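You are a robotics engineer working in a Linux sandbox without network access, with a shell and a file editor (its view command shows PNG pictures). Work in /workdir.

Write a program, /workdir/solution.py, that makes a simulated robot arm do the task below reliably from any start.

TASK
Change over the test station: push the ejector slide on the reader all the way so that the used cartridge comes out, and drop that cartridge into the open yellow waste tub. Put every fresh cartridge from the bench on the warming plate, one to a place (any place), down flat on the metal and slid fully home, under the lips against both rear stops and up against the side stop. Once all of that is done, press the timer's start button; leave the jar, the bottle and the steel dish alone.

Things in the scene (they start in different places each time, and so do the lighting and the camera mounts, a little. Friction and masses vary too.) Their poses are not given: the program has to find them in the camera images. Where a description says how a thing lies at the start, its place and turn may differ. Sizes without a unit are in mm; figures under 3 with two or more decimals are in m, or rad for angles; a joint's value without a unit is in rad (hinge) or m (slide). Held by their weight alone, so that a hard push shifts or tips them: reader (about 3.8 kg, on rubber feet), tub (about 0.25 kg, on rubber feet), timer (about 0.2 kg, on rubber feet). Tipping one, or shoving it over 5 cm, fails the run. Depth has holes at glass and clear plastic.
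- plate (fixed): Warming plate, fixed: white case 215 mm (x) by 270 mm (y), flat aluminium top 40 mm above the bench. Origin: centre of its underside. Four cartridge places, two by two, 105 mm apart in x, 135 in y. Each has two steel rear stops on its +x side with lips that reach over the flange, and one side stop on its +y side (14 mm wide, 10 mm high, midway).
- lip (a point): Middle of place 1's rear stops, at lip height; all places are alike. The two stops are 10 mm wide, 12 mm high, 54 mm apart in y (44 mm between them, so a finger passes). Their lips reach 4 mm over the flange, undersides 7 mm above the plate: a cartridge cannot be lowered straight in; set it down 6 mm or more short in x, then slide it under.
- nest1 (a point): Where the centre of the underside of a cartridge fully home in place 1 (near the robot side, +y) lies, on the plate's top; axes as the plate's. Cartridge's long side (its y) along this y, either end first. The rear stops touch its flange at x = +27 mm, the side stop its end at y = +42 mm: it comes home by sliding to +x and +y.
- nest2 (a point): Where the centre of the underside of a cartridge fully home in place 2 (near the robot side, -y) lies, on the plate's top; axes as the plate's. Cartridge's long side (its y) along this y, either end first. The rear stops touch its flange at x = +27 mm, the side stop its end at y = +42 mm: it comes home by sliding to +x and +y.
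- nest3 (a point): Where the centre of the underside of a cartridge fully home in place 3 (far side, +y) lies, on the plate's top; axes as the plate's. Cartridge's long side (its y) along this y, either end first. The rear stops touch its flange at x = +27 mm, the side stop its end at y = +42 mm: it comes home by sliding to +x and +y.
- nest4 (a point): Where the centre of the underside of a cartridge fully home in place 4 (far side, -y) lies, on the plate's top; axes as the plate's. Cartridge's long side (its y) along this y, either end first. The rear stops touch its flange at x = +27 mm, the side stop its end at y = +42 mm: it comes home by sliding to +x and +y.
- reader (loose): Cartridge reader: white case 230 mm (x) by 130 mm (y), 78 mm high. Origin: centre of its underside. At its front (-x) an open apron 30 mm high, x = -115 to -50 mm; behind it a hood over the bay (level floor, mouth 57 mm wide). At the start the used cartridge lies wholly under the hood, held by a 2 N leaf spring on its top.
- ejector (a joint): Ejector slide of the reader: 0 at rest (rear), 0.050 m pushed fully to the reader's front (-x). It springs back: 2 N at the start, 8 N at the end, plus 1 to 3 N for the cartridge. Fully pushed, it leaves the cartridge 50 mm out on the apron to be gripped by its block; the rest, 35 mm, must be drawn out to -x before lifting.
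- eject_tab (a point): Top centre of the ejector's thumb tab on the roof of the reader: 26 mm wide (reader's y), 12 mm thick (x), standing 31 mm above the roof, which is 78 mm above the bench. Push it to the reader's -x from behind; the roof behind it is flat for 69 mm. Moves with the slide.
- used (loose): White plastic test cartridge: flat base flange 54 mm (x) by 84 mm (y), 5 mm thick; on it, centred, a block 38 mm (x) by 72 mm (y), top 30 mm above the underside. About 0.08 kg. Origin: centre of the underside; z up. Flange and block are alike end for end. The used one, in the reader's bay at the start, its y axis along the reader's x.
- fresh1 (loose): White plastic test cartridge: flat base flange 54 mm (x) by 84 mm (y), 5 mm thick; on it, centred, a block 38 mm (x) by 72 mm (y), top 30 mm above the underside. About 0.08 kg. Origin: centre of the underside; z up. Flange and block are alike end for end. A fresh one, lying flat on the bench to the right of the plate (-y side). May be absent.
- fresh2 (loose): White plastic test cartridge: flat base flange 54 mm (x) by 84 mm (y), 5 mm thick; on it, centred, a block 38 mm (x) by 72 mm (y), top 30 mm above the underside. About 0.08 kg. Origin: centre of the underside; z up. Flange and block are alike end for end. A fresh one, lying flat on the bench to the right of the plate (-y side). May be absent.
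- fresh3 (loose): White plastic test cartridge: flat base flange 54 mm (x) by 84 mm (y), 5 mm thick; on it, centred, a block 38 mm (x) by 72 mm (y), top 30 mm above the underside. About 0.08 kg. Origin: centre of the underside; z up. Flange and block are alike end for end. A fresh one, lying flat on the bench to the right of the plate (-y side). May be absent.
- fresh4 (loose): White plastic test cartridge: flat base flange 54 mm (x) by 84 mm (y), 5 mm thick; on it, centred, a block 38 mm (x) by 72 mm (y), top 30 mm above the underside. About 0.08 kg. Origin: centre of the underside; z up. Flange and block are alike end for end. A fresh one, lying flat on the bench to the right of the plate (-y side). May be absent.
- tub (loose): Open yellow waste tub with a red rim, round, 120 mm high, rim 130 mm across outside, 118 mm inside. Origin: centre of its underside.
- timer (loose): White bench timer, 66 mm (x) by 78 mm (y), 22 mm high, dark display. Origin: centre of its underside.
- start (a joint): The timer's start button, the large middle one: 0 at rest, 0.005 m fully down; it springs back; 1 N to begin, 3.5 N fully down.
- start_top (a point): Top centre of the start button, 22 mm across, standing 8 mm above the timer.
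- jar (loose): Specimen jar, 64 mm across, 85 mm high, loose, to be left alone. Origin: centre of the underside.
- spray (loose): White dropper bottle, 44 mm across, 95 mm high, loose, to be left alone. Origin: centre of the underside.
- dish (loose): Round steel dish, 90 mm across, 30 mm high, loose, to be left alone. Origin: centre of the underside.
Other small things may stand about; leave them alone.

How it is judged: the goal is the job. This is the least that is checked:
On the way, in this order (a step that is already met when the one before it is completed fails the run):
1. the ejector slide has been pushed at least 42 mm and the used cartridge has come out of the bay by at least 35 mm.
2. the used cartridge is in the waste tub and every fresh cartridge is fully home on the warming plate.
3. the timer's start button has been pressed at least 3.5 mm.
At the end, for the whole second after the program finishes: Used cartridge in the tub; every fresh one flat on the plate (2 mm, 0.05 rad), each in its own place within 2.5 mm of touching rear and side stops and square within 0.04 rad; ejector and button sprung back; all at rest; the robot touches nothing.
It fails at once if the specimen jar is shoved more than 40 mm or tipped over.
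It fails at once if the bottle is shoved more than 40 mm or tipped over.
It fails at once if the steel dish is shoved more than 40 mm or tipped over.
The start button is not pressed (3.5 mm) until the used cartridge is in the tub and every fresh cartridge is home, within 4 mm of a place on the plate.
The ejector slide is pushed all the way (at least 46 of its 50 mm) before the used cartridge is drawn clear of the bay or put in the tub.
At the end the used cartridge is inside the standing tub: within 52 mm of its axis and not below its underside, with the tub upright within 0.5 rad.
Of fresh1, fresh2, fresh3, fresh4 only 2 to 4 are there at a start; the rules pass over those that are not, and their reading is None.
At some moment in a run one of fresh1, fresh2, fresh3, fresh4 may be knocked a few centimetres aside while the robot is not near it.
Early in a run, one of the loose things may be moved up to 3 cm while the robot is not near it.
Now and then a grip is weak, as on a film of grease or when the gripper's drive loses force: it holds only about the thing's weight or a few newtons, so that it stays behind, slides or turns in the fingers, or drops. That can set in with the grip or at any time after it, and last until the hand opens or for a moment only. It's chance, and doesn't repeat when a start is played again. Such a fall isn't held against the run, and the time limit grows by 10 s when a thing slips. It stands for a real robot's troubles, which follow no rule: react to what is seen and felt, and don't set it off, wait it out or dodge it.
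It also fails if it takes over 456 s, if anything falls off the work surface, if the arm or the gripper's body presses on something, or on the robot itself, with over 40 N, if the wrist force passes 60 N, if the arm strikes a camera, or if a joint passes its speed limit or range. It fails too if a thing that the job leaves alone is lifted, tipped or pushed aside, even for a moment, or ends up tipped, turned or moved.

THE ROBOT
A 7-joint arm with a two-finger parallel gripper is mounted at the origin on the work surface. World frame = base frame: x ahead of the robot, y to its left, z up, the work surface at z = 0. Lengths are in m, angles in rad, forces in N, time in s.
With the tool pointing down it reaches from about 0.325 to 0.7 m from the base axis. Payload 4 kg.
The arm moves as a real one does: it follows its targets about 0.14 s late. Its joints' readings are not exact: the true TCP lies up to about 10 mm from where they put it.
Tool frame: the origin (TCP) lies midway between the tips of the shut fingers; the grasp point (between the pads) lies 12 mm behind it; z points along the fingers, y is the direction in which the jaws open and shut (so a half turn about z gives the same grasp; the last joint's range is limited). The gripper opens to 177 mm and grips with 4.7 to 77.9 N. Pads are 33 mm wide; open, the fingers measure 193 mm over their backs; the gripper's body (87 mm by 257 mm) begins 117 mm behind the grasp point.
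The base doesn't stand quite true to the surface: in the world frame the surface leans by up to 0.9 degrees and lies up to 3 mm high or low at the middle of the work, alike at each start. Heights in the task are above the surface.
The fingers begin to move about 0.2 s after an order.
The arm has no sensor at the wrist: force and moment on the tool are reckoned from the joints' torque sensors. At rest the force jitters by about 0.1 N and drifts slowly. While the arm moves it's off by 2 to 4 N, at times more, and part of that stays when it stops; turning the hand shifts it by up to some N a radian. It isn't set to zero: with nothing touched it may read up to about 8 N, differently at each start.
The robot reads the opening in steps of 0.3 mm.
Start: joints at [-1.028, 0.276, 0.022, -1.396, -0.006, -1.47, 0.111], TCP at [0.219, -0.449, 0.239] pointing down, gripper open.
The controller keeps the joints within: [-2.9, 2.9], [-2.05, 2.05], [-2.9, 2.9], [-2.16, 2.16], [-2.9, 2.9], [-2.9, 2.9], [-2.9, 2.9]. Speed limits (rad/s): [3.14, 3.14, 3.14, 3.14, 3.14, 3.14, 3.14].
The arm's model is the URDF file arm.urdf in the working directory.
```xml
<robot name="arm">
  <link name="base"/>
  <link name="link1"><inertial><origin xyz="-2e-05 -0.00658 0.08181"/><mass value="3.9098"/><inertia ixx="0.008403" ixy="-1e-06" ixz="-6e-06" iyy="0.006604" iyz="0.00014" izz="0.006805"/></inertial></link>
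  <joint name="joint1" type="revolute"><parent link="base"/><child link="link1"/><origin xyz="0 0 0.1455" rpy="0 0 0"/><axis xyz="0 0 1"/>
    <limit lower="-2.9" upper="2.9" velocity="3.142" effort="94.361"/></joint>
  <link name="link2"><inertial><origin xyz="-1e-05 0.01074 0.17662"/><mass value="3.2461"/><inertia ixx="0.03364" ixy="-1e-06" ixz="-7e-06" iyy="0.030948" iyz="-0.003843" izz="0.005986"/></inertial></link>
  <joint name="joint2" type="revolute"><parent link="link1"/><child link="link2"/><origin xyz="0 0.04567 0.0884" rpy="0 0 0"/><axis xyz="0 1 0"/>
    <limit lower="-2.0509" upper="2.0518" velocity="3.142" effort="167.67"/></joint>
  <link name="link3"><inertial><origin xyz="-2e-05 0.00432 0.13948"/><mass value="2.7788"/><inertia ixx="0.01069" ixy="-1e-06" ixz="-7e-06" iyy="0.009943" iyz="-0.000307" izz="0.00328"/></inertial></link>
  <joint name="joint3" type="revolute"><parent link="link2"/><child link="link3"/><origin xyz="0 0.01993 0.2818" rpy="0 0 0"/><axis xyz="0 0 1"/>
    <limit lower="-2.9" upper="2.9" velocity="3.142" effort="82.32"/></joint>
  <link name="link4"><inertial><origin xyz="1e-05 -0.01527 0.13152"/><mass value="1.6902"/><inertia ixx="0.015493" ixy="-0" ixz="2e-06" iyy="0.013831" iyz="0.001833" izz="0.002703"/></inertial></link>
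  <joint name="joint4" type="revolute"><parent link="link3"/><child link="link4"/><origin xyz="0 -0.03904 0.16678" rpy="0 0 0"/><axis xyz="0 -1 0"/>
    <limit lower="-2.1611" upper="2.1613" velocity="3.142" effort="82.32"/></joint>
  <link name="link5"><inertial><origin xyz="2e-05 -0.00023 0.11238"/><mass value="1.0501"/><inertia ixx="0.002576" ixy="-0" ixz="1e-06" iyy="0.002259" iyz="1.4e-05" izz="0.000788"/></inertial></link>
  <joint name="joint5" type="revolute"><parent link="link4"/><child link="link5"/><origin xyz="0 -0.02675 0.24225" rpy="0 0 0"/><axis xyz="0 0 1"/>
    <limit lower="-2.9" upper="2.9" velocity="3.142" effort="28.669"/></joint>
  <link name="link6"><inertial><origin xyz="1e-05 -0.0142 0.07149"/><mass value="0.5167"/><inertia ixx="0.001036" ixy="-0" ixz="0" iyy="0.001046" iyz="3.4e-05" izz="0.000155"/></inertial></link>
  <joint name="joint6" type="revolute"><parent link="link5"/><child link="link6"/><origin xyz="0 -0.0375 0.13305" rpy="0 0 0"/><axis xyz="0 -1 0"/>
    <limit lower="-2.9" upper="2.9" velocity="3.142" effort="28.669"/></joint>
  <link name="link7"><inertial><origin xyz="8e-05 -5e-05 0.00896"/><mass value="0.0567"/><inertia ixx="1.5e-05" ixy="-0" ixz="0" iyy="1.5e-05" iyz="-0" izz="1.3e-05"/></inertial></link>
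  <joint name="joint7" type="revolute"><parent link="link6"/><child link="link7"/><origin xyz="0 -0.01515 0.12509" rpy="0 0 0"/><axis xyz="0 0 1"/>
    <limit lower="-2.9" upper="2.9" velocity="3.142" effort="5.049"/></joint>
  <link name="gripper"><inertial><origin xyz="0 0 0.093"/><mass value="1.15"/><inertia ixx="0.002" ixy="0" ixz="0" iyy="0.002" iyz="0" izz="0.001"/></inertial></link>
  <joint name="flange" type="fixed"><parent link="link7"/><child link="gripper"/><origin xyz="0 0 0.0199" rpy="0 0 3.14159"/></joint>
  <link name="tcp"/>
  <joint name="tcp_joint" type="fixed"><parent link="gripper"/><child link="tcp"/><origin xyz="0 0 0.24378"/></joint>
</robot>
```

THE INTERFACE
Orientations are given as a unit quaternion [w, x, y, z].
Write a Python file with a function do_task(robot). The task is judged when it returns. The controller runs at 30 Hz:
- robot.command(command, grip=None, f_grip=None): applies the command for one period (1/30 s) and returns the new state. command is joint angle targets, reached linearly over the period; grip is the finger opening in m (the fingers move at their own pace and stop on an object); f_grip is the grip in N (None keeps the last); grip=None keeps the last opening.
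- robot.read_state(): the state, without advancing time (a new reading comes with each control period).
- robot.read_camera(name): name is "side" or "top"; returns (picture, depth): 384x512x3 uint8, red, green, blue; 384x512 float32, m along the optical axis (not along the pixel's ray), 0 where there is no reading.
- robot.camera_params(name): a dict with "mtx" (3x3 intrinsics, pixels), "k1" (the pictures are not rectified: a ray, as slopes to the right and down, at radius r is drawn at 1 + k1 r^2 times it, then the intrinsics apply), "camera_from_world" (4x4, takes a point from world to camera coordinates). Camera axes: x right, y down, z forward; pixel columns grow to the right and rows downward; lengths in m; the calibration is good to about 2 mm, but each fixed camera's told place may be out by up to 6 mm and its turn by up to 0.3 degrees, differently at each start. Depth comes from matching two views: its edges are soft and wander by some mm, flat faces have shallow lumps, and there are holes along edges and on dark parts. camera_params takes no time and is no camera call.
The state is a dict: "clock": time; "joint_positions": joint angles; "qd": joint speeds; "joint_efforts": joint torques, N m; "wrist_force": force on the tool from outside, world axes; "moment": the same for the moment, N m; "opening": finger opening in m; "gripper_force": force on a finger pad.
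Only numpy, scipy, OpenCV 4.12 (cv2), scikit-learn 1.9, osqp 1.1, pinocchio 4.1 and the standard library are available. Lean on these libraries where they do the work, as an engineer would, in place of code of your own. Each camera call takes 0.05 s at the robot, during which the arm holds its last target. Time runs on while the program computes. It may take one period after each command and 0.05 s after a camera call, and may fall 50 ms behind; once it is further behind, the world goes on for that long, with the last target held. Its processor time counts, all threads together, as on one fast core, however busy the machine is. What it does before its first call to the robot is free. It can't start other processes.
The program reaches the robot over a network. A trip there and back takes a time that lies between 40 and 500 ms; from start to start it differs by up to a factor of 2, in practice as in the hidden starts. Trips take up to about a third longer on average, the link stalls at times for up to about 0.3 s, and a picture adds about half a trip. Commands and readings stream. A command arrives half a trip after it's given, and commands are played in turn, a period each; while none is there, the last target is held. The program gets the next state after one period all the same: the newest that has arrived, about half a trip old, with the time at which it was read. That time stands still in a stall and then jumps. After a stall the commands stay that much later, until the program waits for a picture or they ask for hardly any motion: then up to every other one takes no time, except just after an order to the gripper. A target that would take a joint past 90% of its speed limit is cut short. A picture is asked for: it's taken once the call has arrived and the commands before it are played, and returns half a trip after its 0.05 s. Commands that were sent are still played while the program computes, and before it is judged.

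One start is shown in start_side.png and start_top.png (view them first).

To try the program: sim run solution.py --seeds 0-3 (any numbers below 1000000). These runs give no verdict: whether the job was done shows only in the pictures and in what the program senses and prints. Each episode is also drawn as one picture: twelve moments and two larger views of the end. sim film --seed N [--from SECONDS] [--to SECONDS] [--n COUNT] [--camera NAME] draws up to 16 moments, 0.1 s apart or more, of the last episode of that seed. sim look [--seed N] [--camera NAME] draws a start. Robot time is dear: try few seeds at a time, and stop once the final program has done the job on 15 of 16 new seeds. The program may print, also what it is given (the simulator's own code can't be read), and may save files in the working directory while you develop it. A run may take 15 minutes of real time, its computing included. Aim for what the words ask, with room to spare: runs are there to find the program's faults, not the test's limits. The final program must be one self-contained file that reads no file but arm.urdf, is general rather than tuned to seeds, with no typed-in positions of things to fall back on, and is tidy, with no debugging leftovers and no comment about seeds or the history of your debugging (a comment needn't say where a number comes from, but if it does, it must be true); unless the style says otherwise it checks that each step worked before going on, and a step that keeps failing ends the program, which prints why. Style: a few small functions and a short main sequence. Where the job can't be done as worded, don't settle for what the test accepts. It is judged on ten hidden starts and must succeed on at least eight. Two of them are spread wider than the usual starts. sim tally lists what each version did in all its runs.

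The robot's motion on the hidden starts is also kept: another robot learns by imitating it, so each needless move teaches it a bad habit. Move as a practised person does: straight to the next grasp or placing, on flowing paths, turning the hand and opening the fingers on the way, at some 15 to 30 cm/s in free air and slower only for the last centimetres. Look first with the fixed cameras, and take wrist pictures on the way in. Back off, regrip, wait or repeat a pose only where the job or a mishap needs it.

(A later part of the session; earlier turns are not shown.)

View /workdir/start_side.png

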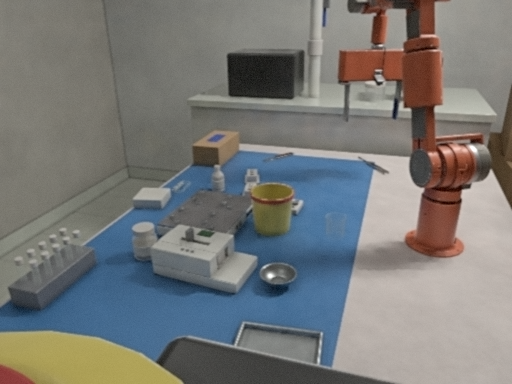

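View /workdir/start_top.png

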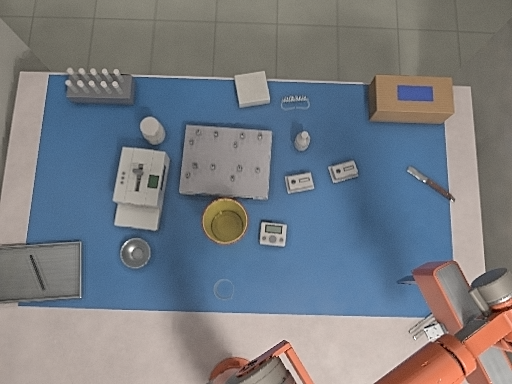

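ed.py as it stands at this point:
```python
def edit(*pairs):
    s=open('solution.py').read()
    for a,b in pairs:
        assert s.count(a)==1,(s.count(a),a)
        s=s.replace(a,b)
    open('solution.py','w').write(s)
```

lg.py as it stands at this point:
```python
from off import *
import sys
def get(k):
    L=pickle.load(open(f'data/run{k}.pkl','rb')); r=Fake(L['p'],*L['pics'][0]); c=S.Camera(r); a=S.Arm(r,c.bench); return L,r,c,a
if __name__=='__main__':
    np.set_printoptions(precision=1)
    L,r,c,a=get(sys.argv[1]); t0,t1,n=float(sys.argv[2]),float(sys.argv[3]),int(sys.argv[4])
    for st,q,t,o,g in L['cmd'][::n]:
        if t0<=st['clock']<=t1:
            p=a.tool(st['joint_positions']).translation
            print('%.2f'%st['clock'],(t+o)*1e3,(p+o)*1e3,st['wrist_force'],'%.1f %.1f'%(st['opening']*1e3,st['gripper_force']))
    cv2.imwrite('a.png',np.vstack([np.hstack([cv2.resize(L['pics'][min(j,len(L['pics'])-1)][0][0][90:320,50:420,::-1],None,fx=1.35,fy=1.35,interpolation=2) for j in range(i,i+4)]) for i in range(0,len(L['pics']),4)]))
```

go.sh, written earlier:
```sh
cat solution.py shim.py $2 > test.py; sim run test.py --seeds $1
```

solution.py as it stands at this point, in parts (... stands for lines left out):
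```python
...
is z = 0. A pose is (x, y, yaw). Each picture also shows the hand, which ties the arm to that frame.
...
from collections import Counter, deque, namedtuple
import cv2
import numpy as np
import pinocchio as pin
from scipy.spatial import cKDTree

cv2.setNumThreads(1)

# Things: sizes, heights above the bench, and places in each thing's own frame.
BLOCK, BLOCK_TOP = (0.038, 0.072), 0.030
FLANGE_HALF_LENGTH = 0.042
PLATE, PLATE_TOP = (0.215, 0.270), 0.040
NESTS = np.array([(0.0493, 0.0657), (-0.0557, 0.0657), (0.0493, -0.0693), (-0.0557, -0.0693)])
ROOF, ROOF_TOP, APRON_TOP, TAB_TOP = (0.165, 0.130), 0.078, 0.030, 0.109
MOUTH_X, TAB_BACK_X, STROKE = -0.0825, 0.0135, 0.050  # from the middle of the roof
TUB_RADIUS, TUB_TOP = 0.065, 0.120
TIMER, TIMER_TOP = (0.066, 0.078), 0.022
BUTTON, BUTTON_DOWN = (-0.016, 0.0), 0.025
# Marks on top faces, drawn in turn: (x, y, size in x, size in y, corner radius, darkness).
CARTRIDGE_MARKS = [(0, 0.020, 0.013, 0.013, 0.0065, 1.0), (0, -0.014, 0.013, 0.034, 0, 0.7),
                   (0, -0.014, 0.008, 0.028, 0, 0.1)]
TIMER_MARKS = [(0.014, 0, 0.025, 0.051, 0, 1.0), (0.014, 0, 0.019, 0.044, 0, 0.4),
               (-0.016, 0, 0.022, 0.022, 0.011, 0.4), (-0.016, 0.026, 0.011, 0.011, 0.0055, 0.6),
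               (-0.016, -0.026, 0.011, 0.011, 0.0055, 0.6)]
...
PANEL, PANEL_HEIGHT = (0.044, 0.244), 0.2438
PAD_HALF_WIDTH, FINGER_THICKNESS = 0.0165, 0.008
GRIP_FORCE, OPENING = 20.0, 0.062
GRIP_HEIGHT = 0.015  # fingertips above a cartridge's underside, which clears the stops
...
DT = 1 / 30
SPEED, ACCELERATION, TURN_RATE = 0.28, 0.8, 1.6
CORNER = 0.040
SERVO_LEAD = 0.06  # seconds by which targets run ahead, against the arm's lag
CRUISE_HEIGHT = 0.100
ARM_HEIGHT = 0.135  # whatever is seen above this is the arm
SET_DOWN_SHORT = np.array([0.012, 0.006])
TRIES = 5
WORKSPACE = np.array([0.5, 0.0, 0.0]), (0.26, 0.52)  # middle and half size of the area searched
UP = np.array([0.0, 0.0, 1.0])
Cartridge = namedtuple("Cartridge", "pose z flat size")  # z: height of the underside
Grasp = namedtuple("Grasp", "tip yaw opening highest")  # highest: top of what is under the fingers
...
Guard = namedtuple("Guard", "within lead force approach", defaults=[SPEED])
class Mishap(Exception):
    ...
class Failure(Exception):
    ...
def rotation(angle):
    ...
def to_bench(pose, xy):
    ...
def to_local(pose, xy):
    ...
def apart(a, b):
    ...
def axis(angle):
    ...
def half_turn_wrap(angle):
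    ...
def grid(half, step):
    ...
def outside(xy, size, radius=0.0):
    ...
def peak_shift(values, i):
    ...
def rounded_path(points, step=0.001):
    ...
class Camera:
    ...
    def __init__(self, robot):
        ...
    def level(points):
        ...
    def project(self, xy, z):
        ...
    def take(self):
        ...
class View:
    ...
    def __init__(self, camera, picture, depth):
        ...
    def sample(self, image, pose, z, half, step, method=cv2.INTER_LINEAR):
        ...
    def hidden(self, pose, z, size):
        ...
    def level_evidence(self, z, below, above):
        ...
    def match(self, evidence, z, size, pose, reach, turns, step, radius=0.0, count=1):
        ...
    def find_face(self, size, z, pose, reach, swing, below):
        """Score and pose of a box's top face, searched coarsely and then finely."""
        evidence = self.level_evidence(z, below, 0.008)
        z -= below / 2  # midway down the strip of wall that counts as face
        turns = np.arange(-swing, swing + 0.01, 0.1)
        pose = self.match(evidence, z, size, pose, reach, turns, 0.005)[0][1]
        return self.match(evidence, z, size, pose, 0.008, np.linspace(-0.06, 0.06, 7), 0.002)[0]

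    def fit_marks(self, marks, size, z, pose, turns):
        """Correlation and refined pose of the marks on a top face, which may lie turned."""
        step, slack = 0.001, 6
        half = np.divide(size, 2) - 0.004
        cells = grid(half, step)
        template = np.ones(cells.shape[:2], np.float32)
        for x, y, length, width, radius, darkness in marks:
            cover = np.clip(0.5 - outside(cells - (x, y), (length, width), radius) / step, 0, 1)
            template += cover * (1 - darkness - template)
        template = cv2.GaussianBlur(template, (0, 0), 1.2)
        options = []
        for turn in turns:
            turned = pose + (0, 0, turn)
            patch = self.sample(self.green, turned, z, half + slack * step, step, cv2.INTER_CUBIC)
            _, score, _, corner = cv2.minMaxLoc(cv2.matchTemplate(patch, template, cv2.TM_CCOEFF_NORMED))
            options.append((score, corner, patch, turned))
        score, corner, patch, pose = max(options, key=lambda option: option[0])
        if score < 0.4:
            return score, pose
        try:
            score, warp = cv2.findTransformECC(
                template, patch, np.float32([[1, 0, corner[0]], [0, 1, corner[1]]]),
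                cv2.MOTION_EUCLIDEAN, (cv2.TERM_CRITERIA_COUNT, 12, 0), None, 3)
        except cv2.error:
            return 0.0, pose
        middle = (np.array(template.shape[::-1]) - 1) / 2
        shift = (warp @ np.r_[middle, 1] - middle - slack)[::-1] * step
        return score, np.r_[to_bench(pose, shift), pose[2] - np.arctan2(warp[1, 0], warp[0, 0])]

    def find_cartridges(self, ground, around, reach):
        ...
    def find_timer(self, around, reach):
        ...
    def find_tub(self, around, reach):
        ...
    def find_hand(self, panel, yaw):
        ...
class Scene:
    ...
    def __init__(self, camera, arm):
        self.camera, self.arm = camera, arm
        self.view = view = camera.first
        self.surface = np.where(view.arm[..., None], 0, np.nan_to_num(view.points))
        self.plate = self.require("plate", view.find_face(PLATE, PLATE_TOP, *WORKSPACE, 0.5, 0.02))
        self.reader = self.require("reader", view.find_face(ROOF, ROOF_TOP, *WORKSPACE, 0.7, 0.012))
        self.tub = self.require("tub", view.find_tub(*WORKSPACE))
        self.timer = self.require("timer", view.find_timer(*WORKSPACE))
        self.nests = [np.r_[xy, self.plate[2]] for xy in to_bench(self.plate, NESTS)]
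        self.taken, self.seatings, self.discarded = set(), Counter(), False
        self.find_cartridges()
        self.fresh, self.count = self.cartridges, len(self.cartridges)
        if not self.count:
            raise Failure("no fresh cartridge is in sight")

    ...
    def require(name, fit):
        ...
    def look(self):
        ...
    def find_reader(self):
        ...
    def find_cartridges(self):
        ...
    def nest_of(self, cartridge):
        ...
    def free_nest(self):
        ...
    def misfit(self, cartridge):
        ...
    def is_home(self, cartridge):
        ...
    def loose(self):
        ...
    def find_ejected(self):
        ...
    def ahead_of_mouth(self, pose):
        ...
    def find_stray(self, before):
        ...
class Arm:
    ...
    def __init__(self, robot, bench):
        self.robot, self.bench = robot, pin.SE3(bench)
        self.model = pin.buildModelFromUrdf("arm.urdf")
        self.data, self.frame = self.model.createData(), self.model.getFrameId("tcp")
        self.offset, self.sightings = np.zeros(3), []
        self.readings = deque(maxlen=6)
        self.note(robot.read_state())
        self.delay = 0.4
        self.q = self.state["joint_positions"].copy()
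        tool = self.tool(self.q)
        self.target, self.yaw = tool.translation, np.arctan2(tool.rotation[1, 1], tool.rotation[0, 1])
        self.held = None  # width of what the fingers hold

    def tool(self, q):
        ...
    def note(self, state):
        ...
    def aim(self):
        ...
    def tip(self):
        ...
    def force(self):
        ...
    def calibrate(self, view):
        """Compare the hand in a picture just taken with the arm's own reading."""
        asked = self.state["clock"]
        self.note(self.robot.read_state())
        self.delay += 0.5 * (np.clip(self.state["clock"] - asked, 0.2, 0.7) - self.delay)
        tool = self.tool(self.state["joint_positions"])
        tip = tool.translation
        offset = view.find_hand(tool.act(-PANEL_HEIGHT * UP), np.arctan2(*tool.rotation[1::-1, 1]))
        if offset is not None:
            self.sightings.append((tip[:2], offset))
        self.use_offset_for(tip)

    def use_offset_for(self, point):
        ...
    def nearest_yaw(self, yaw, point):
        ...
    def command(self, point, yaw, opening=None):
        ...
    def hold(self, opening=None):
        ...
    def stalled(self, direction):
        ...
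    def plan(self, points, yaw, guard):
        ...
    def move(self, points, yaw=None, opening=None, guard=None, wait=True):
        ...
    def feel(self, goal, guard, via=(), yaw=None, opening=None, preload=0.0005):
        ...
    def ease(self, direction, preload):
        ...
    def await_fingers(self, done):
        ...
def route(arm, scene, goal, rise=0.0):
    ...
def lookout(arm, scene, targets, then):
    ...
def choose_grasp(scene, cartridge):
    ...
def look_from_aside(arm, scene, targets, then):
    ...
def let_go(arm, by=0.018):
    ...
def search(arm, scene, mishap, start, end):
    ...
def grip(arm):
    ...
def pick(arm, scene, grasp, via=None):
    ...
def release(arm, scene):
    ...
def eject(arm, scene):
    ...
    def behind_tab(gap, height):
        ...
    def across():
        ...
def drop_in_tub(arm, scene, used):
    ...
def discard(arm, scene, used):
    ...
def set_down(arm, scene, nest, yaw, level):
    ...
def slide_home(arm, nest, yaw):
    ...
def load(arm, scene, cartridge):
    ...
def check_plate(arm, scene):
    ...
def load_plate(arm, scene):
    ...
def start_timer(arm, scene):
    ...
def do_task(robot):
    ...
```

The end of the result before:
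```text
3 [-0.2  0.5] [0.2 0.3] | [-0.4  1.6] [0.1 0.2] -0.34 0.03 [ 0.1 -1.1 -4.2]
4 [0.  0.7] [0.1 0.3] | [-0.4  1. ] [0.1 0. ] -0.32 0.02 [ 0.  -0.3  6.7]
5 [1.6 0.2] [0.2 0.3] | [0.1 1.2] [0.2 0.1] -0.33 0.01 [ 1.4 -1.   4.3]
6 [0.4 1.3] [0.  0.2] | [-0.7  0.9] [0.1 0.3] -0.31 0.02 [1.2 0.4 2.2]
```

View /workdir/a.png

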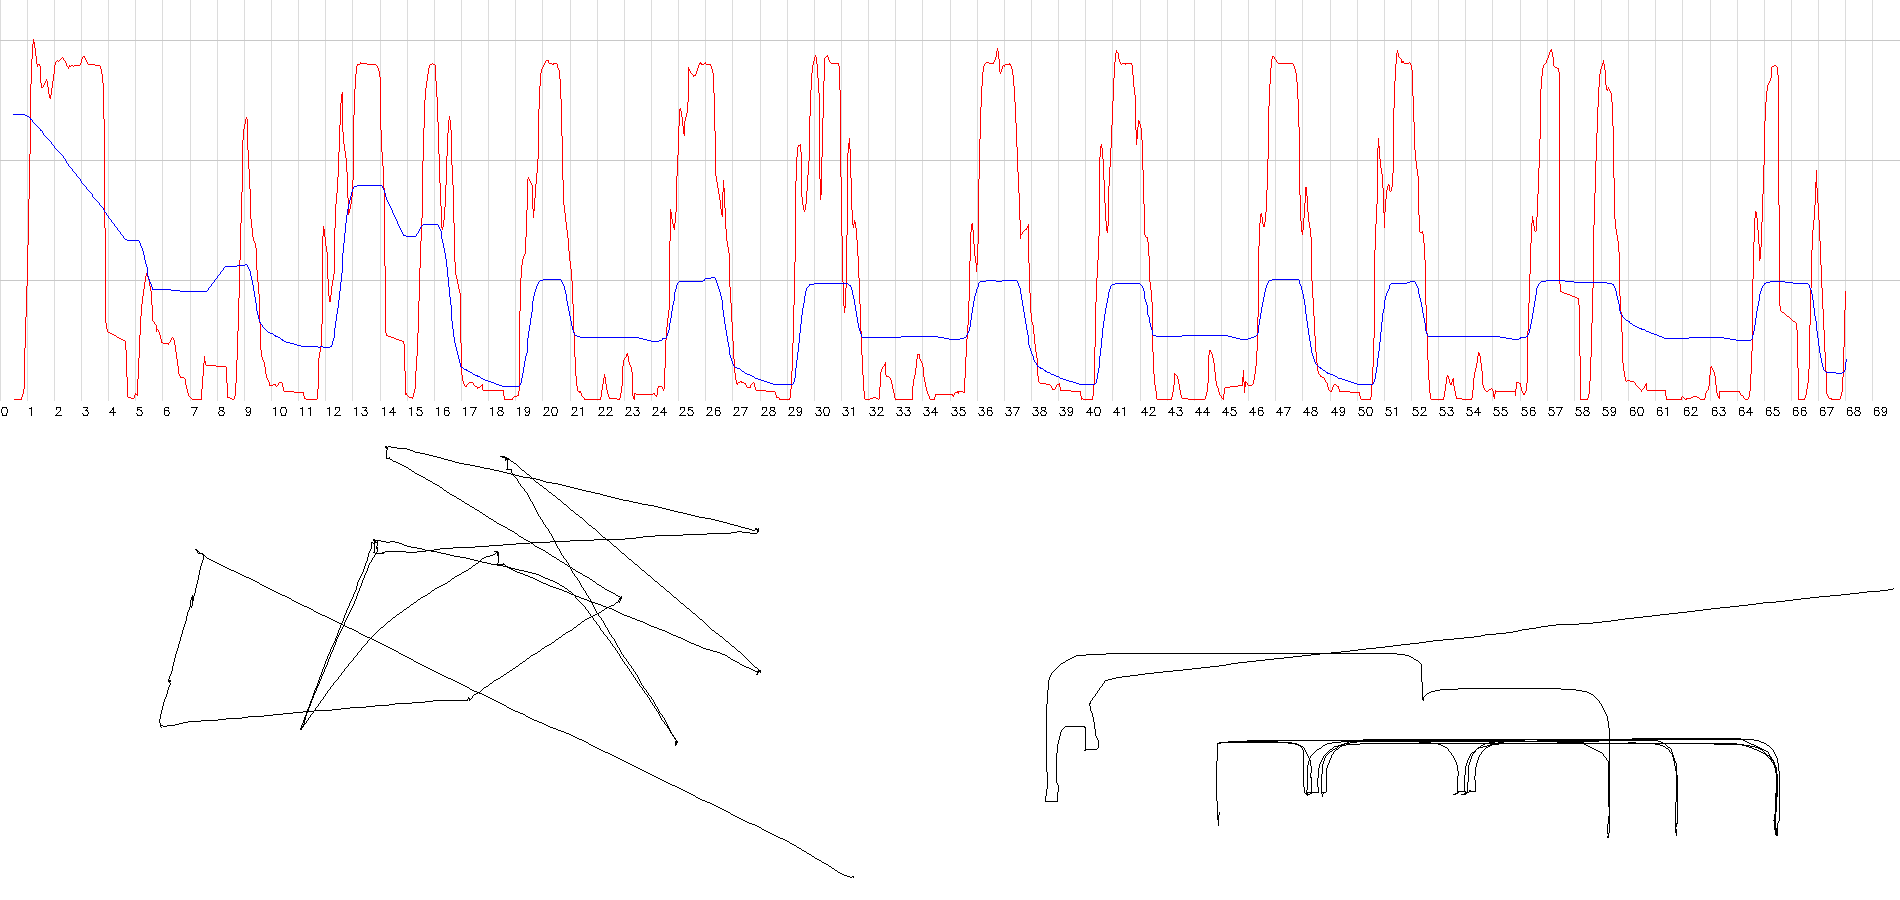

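```bash
cd /workdir; python - <<'E'
from ed import edit
edit(("[(0.0493, 0.0657), (-0.0557, 0.0657), (0.0493, -0.0693), (-0.0557, -0.0693)]","[(0.049, 0.067), (-0.056, 0.067), (0.049, -0.068), (-0.056, -0.068)]"),
('view.find_face(PLATE, PLATE_TOP, *WORKSPACE, 0.5, 0.02))','view.find_plate())'),
("    def fit_marks(",'''    def find_plate(self):
        """Score and pose of the plate: from depth, then from its colour edges against the mat."""
        score, pose = self.find_face(PLATE, PLATE_TOP, *WORKSPACE, 0.6, 0.02)
        tint = (self.red - self.blue) / (self.red + self.blue)
        metal = np.median(self.sample(tint, pose, PLATE_TOP, (0.09, 0.12), 0.005))
        mat = np.percentile(self.sample(tint, pose, PLATE_TOP, (0.13, 0.16), 0.005), 12)
        if metal - mat > 0.1:
            evidence = np.clip(1.5 * (2 * tint - metal - mat) / (metal - mat), -1, 1).astype(np.float32)
            evidence[to_local(pose, self.points[..., :2])[..., 0] < -0.09] = 0  # the front wall shows here
            pose = self.match(evidence, PLATE_TOP, PLATE, pose, 0.005, np.linspace(-0.02, 0.02, 5), 0.002)[0][1]
        return score, pose

    def fit_marks('''),
('np.clip(self.state["clock"] - asked, 0.2, 0.7)','np.clip(0.65 * (self.state["clock"] - asked), 0.2, 0.6)'),
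("        self.delay = 0.4\n","        self.delay = 0.35  # from sending a target to reading its effect; judged from the pictures' delay\n"),
)
E
cat > hk.py <<'E'
import random as _rd, time as _tm
_H=dict(n=0,prev=None,t=0,open=0,at=None)
_rd.seed(_tm.time())
def hack(a,g,f):
    H=_H
    if a.held and not H['prev']:
        H['n']+=1; H['t']=0; H['at']=_rd.randint(14,45) if H['n'] in (1,3,5) else None
    H['prev']=a.held; H['t']+=1
    if a.held and H['t']==H['at']: H['open']=6; print('HACK drop',H['at'],_f(a.aim))
    if H['open']:
        H['open']-=1; g=0.052 if H['open'] else 0.0
    return g,f
E
sh go.sh 4-6 hk.py | grep -v 'feel from'
```

```text
seed 4: ran (17.14 s, 0.46 s of it while the program computed)
  peaks (forces smoothed over 0.04 s; joint_speed as a share of its limit): {'wrist_N': 14.37, 'joint_speed': 0.44}
  printed:
           set()  [ 410.7 -261.2    0. ] [ 557.1 -356.1    0. ] [ 612.5 -244.9    0. ]
    0.5 n 3 plate [649.8  21.6 -89.1] reader [ 569.5  316.9 -184. ] tub [410.2 133.    0. ] timer [ 436.9  -78.  -320.2]
    4.6  look [609.4 315.3 127.2] 0.39 [-3.7  5.7 -6.8]
           set()  [ 410.7 -261.2    0. ] [ 612.5 -244.9    0. ] [ 557.1 -356.1    0. ]
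    8.1  look [562.8 316.9 112.4] 0.35 [-4.7  4.5 -9.8]
           set()  [ 410.7 -261.2    0. ] [ 612.5 -244.9    0. ] [ 557.1 -356.1    0. ]
    8.2  ejected ('[-10.7   1.2]', np.float64(0.0))
    10.6  look [467.2 338.   46.5] 0.33 [-4.1  3.9 -7.2]
           set()  [ 410.7 -261.2    0. ] [ 557.1 -356.1    0. ] [ 612.5 -245.     0. ]
    11.8 HACK drop 31 [418.7 343.3 163.2]
    13.1 the cartridge slipped from the fingers
    15.6  look [251.2 261.9 103.6] 0.31 [-4.6  5.  -4.6]
           set()  [ 410.7 -261.3    0. ] [ 612.5 -244.9    0. ] [ 557.1 -356.1    0. ]
    15.7  ejected None
    15.7 stopped: the used cartridge is lost
    15.7 log 7
seed 5: ran (34.98 s, 0.62 s of it while the program computed)
  peaks (forces smoothed over 0.04 s; joint_speed as a share of its limit): {'wrist_N': 13.55, 'joint_speed': 0.26}
  printed:
           set()  [ 535.7 -371.6    0. ] [ 431.2 -319.8    0. ]
    0.6 n 2 plate [638.3  19.4 -46.5] reader [ 584.4  309.1 -240.3] tub [424.  -95.6   0. ] timer [457.1 187.3 231.4]
    4.7  look [623.8 304.3 134.4] 0.34 [-3.4  4.6  0.3]
           set()  [ 535.7 -371.5    0. ] [ 431.1 -319.7    0. ]
    8.1  look [578.1 310.4 112.4] 0.33 [-4.2  3.9 -3.6]
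           set()  [ 431.2 -319.8    0. ] [ 535.7 -371.5    0. ]
    8.2  ejected ('[-9.8  2.5]', np.float64(0.0))
    10.6  look [484.1 334.7  46.7] 0.31 [-2.9  2.3 -0.4]
           set()  [ 431.1 -319.8    0. ] [ 535.7 -371.6    0. ]
    11.7 HACK drop 25 [435.7 347.  119.5]
    13.0 the cartridge slipped from the fingers
    15.2  look [283.  209.5 101.8] 0.30 [-0.2  3.2  0.7]
           set()  [ 535.8 -371.6    0. ] [ 431.2 -319.8    0. ]
    15.3  ejected None
    30.2  look [351.6 409.   99.1] 0.31 [-3.   2.4 -1.4]
           set()  [ 535.8 -371.6    0. ] [ 431.2 -319.8    0. ]
    31.8 the fingers missed the cartridge
    33.4  look [376.1 434.5  99.9] 0.32 [-3.6  3.  -1.6]
           set()  [ 431.1 -319.8    0. ] [ 535.8 -371.6    0. ]
    33.5  ejected None
    33.5 stopped: the used cartridge is lost
    33.5 log 8
seed 6: ran (74.93 s, 1.0 s of it while the program computed)
  peaks (forces smoothed over 0.04 s; joint_speed as a share of its limit): {'wrist_N': 20.2, 'joint_speed': 0.67}
  printed:
           set()  [ 465.4 -370.9    0. ] [ 552.6 -167.8    0. ] [ 602.4 -343.9    0. ]
    0.4 n 3 plate [633.   20.4 -20.1] reader [ 592.1  371.4 -123.5] tub [434.9 -23.1   0. ] timer [431.2 165.8 369.9]
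    4.8  look [629.8 371.2 134.4] 0.35 [-6.6  4.7 -0.3]
           set()  [ 465.4 -370.9    0. ] [ 602.4 -343.9    0. ] [ 552.6 -167.9    0. ]
    8.2  look [586.9 369.8 112. ] 0.30 [-7.   2.6 -3.4]
           set()  [ 602.4 -343.9    0. ] [ 465.4 -370.9    0. ] [ 552.6 -167.9    0. ]
    8.3  ejected ('[-9.9 -1.6]', np.float64(0.0))
    10.7  look [488.2 384.6  45.6] 0.31 [-6.3  1.8 -1.6]
           set()  [ 602.4 -343.9    0. ] [ 465.5 -371.     0. ] [ 552.6 -167.9    0. ]
    12.0 HACK drop 35 [438.8 373.6 176.3]
    13.4 the cartridge slipped from the fingers
    16.2  look [261.2 218.1 107. ] 0.34 [-7.2  2.3  4.3]
           set()  [ 602.4 -343.9    0. ] [ 465.4 -371.     0. ] [ 552.6 -167.9    0. ]
    16.2  ejected None
    19.3  look [407.  267.4  12.9] 0.31 [-5.1  1.2 -0.2]
           set()  [ 465.5 -370.9    0. ] [ 602.4 -344.     0. ] [ 552.6 -167.9    0. ]
    22.6  look [439.3 -18.2 142.7] 0.31 [-1.8  4.7  3.3]
           set()  [ 555.5 -156.     0. ] [ 602.4 -343.9    0. ] [ 465.5 -371.     0. ]
    25.8  look [ 556.4 -155.8   13.4] 0.29 [-1.5  4.5  1.1]
           set()  [ 602.4 -343.9    0. ] [ 465.5 -370.9    0. ]
    27.1 HACK drop 34 [559.1 -60.1 164.5]
    28.6 the cartridge slipped from the fingers
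    30.4  look [565.7 134.6  99.9] 0.27 [-5.5  4.  -0.4]
           set() T [ 602.4 -343.9    0. ] [ 465.4 -371.     0. ]
    41.1  look [482.9  47.  148.3] 0.28 [-3.8  4.  -0.1]
           set() T [ 465.5 -371.     0. ] [ 602.4 -343.9    0. ]
    42.6 the fingers missed the cartridge
    44.6  look [483.4 122.  102.3] 0.28 [-4.7  4.2  2.1]
           set() T [ 465.5 -370.9    0. ] [ 602.4 -343.9    0. ]
    48.6  look [ 605.9 -343.4   15.3] 0.37 [1.6 4.8 1.4]
           set() T
    54.2  look [578.   90.2  55. ] 0.31 [-4.8  6.  -0.4]
           set() T [ 465.5 -371.     0. ]
    58.3  look [ 467.3 -371.2   15.4] 0.29 [2.3 4.4 1.6]
           {1} T N1[ -0.2   0.7 -16.4]
    59.1 HACK drop 17 [ 471.6 -355.7   95.8]
    60.4 the cartridge slipped from the fingers
    62.3  look [597.6 -26.3  99.5] 0.28 [-3.4  4.6 -0.1]
           {1} T [ 484.  -308.4    0. ]
    65.4  look [ 485.5 -308.1   15.3] 0.27 [3.8 4.9 1.8]
           {1} T N1[ -0.2   0.7 -17.3]
    70.7  look [679.2 -46.7  56.2] 0.29 [-3.3  8.7  0.9]
           {1} T
    73.4  look [416.1 160.4 102.5] 0.26 [-5.5  3.8  1.9]
           {1, 2} T N1[ -0.2   0.7 -12.9] N2[ -0.4   0.8 -14.5]
    73.4 stopped: a fresh cartridge is lost
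    73.5 log 9
seed 4 drawn, picture: /workdir/pics/film_20_4.png
seed 5 drawn, picture: /workdir/pics/film_20_5.png
seed 6 drawn, picture: /workdir/pics/film_20_6.png
3 run
```

```bash
cd /workdir; cat > v.py <<'E'
from lg import *
o=[]
for a_ in sys.argv[1:]:
    k,j=map(int,a_.split(':')); L,r,c,a=get(k); im=L['pics'][j][0]; v=S.View(c,*im)
    h=cv2.applyColorMap(np.clip(np.nan_to_num(v.height)/.13*255,0,255).astype(np.uint8),cv2.COLORMAP_TURBO)
    o.append(np.hstack([cv2.resize(x[110:330,50:400],None,fx=1.45,fy=1.45,interpolation=2) for x in (im[0][...,::-1],h)]))
o+=[o[0]*0]*(len(o)%2)
cv2.imwrite('a.png',np.vstack([np.hstack(o[i:i+2]) for i in range(0,len(o),2)]))
E
python v.py 7:4 8:4 8:6 9:4 9:7 9:8 9:10 9:-1; python lg.py 9 11.5 13.6 3; python v.py 7:4 8:4 8:6 9:4 9:7 9:8 9:10 9:-1
```

View /workdir/a.png

```text
11.57 [439.  392.9  82.5] [453.4 391.4  45.3] [-1.4  3.   8.4] 38.3 19.6
11.68 [439.  392.9 109.8] [444.2 393.5  45.5] [-3.6  4.  -0.4] 38.3 19.6
11.79 [439.  392.9 136. ] [438.7 391.1  53.8] [-3.6  2.7 -2.7] 38.3 19.6
11.89 [439.  390.6 156.9] [436.5 389.6  71.9] [-4.9  5.  -1.6] 38.3 19.6
11.99 [438.9 382.1 170.8] [437.8 390.8  97.5] [-4.   4.6 -0.5] 38.3 19.6
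12.04 [438.8 368.3 178.1] [438.8 391.4 111.3] [-3.6  4.7 -0.4] 38.3 19.6
12.18 [438.6 347.2 180. ] [439.2 390.8 145. ] [-3.3  4.5  0.1] 38.3 19.6
12.22 [438.4 319.7 180. ] [438.7 389.9 151.9] [-2.9  4.3  1.1] 38.3 19.6
12.39 [438.1 291.7 180. ] [438.6 376.8 172.7] [-4.5  4.8  1.1] 38.3 19.6
12.48 [437.9 263.7 180. ] [439.6 362.8 179. ] [-3.8  3.8  0.5] 38.3 19.6
12.59 [437.7 235.7 180. ] [440.1 348.6 180.3] [-0.2  5.9  0.2] 47.1 0.0
12.68 [437.4 207.7 180. ] [437.8 331.8 180.2] [-3.1  4.7  0. ] 51.4 0.0
12.78 [437.2 179.7 180. ] [438.3 304.7 180.5] [-2.8  4.9  1.1] 50.4 0.0
12.89 [436.9 151.7 180. ] [438.4 274.6 180.8] [-1.7  4.6  1.7] 33.5 0.0
12.98 [436.7 123.7 180. ] [438.4 248.8 180.9] [-3.1  5.2  0.4] 15.6 0.0
13.08 [436.5 100.8 180. ] [438.3 220.6 180.9] [-3.2  3.8  0.8] 2.3 0.0
13.18 [436.4  84.7 180. ] [438.2 194.6 181. ] [-1.9  4.4 -0.6] 0.5 0.0
13.28 [436.3  73.7 180. ] [438.  166.4 181. ] [-1.4  4.3 -0.2] 0.5 0.0
13.38 [436.2  69.1 180. ] [437.8 136.  181. ] [-1.1  3.2  0.3] 0.5 0.0
13.45 [436.2  68.5 180. ] [437.6 117.4 181.1] [-0.8  3.  -0.2] 0.5 0.0
13.58 [436.2  68.5 180. ] [436.2  87.4 181.2] [-1.2  3.6  0.7] 0.5 0.0
```

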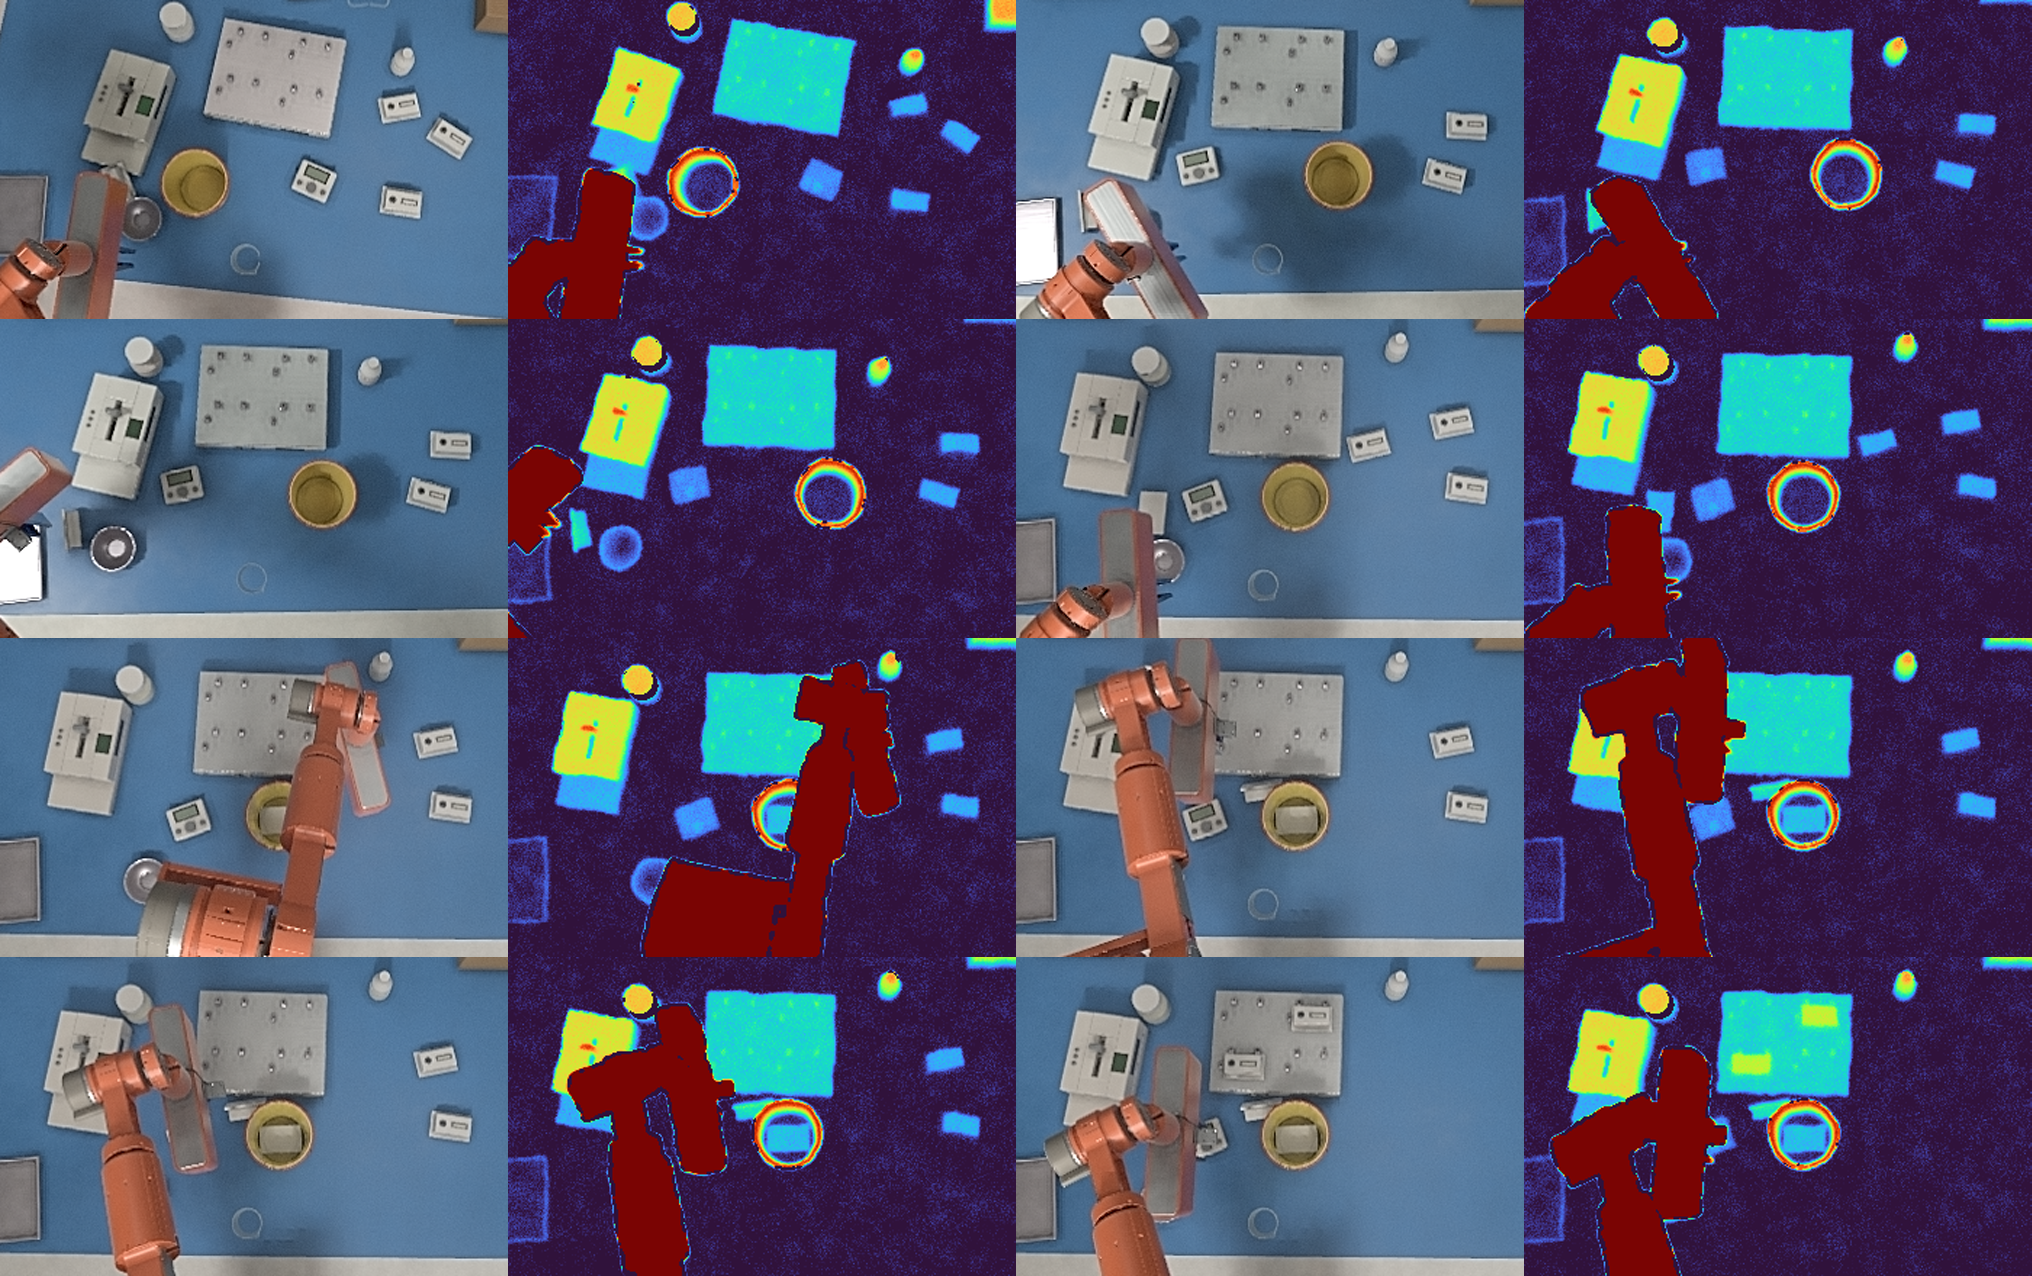

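```bash
cd /workdir; python lg.py 8 15 31 25; cat > rp.py <<'E'
from lg import *
def replay(k,upto):
    L,r,c,a=get(k); sc=S.Scene(c,a)
    for im,st in L['pics'][1:upto+1]:
        r.im,r.st=im,st; sc.look(); a.q=st['joint_positions'].copy(); T=a.tool(a.q); a.target=T.translation; a.yaw=np.arctan2(*T.rotation[1::-1,1])
    return sc,a
if __name__=='__main__':
    o=[]
    for k,j in ((9,7),(9,8),(8,4),(5,8)):
        sc,a=replay(k,j); I=np.zeros((600,900,3),np.uint8); P=sc.surface.reshape(-1,3); P=P[P[:,2]>.02]; P=P[np.argsort(P[:,2])]
        for p in P: cv2.circle(I,(int(450-p[1]*900),int(750-p[0]*900)),1,(0,0,255) if p[2]>.075 else (120,120,120),-1)
        cv2.circle(I,(int(450-a.aim[1]*900),int(750-a.aim[0]*900)),6,(0,255,0)); o.append(I)
    cv2.imwrite('a.png',np.vstack([np.hstack(o[:2]),np.hstack(o[2:])]))
E
python rp.py
```

View /workdir/a.png

```text
15.26 [281.2 209.9 100.5] [280.8 209.  100.6] [-0.6 -3.7 -0.3] 18.4 0.0
16.16 [285.9 223.  100.5] [283.7 216.4 100.5] [-0.2 -5.  -1. ] 52.4 0.0
16.99 [290.3 235.4 100.5] [288.6 229.9 100.5] [ 0.5 -4.  -0.7] 52.4 0.0
17.81 [294.  245.8 100.4] [292.3 241.  100.4] [-0.3 -4.2 -1.5] 52.4 0.0
18.65 [298.3 257.8 100.4] [296.3 252.4 100.4] [-0.8 -4.7 -0.4] 52.4 0.0
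19.49 [302.3 269.2 100.4] [300.4 263.9 100.4] [ 0.5 -4.6 -0.2] 52.4 0.0
20.32 [306.5 281.1 100.3] [304.6 275.6 100.3] [-0.8 -4.4 -0.6] 52.4 0.0
21.16 [310.8 293.1 100.3] [308.8 287.4 100.3] [ 0.8 -5.4 -0.2] 52.4 0.0
21.95 [314.8 304.3 100.3] [312.7 298.5 100.3] [ 0.3 -5.6 -1. ] 52.4 0.0
22.82 [319.  316.2 100.2] [317.  310.7 100.3] [-0.7 -4.5 -1. ] 52.4 0.0
23.62 [323.  327.5 100.2] [321.  321.7 100.2] [-1.  -5.3 -1.6] 52.4 0.0
24.48 [327.1 339.  100.2] [325.2 333.6 100.2] [-1.1 -5.3 -0.7] 52.4 0.0
25.32 [331.4 351.  100.2] [329.4 345.5 100.2] [-1.6 -5.7 -1.1] 52.4 0.0
26.15 [335.4 362.4 100.1] [333.6 357.3 100.1] [-0.2 -6.4 -0.9] 52.4 0.0
26.98 [339.5 373.8 100.1] [337.5 368.2 100.1] [ 0.4 -6.4 -1.5] 52.4 0.0
27.82 [343.4 384.8 100.1] [341.2 378.8 100.1] [-0.3 -6.5 -1.4] 52.4 0.0
28.65 [347.3 395.9 100. ] [345.4 390.4 100. ] [-0.7 -5.8 -0.4] 52.4 0.0
29.49 [351.3 407.  100. ] [349.3 401.6 100. ] [-0.6 -6.5 -0.3] 52.4 0.0
30.85 [351.7 409.1  99.1] [351.6 409.1  99.2] [ 0.5 -6.  -0.3] 0.5 0.0
```

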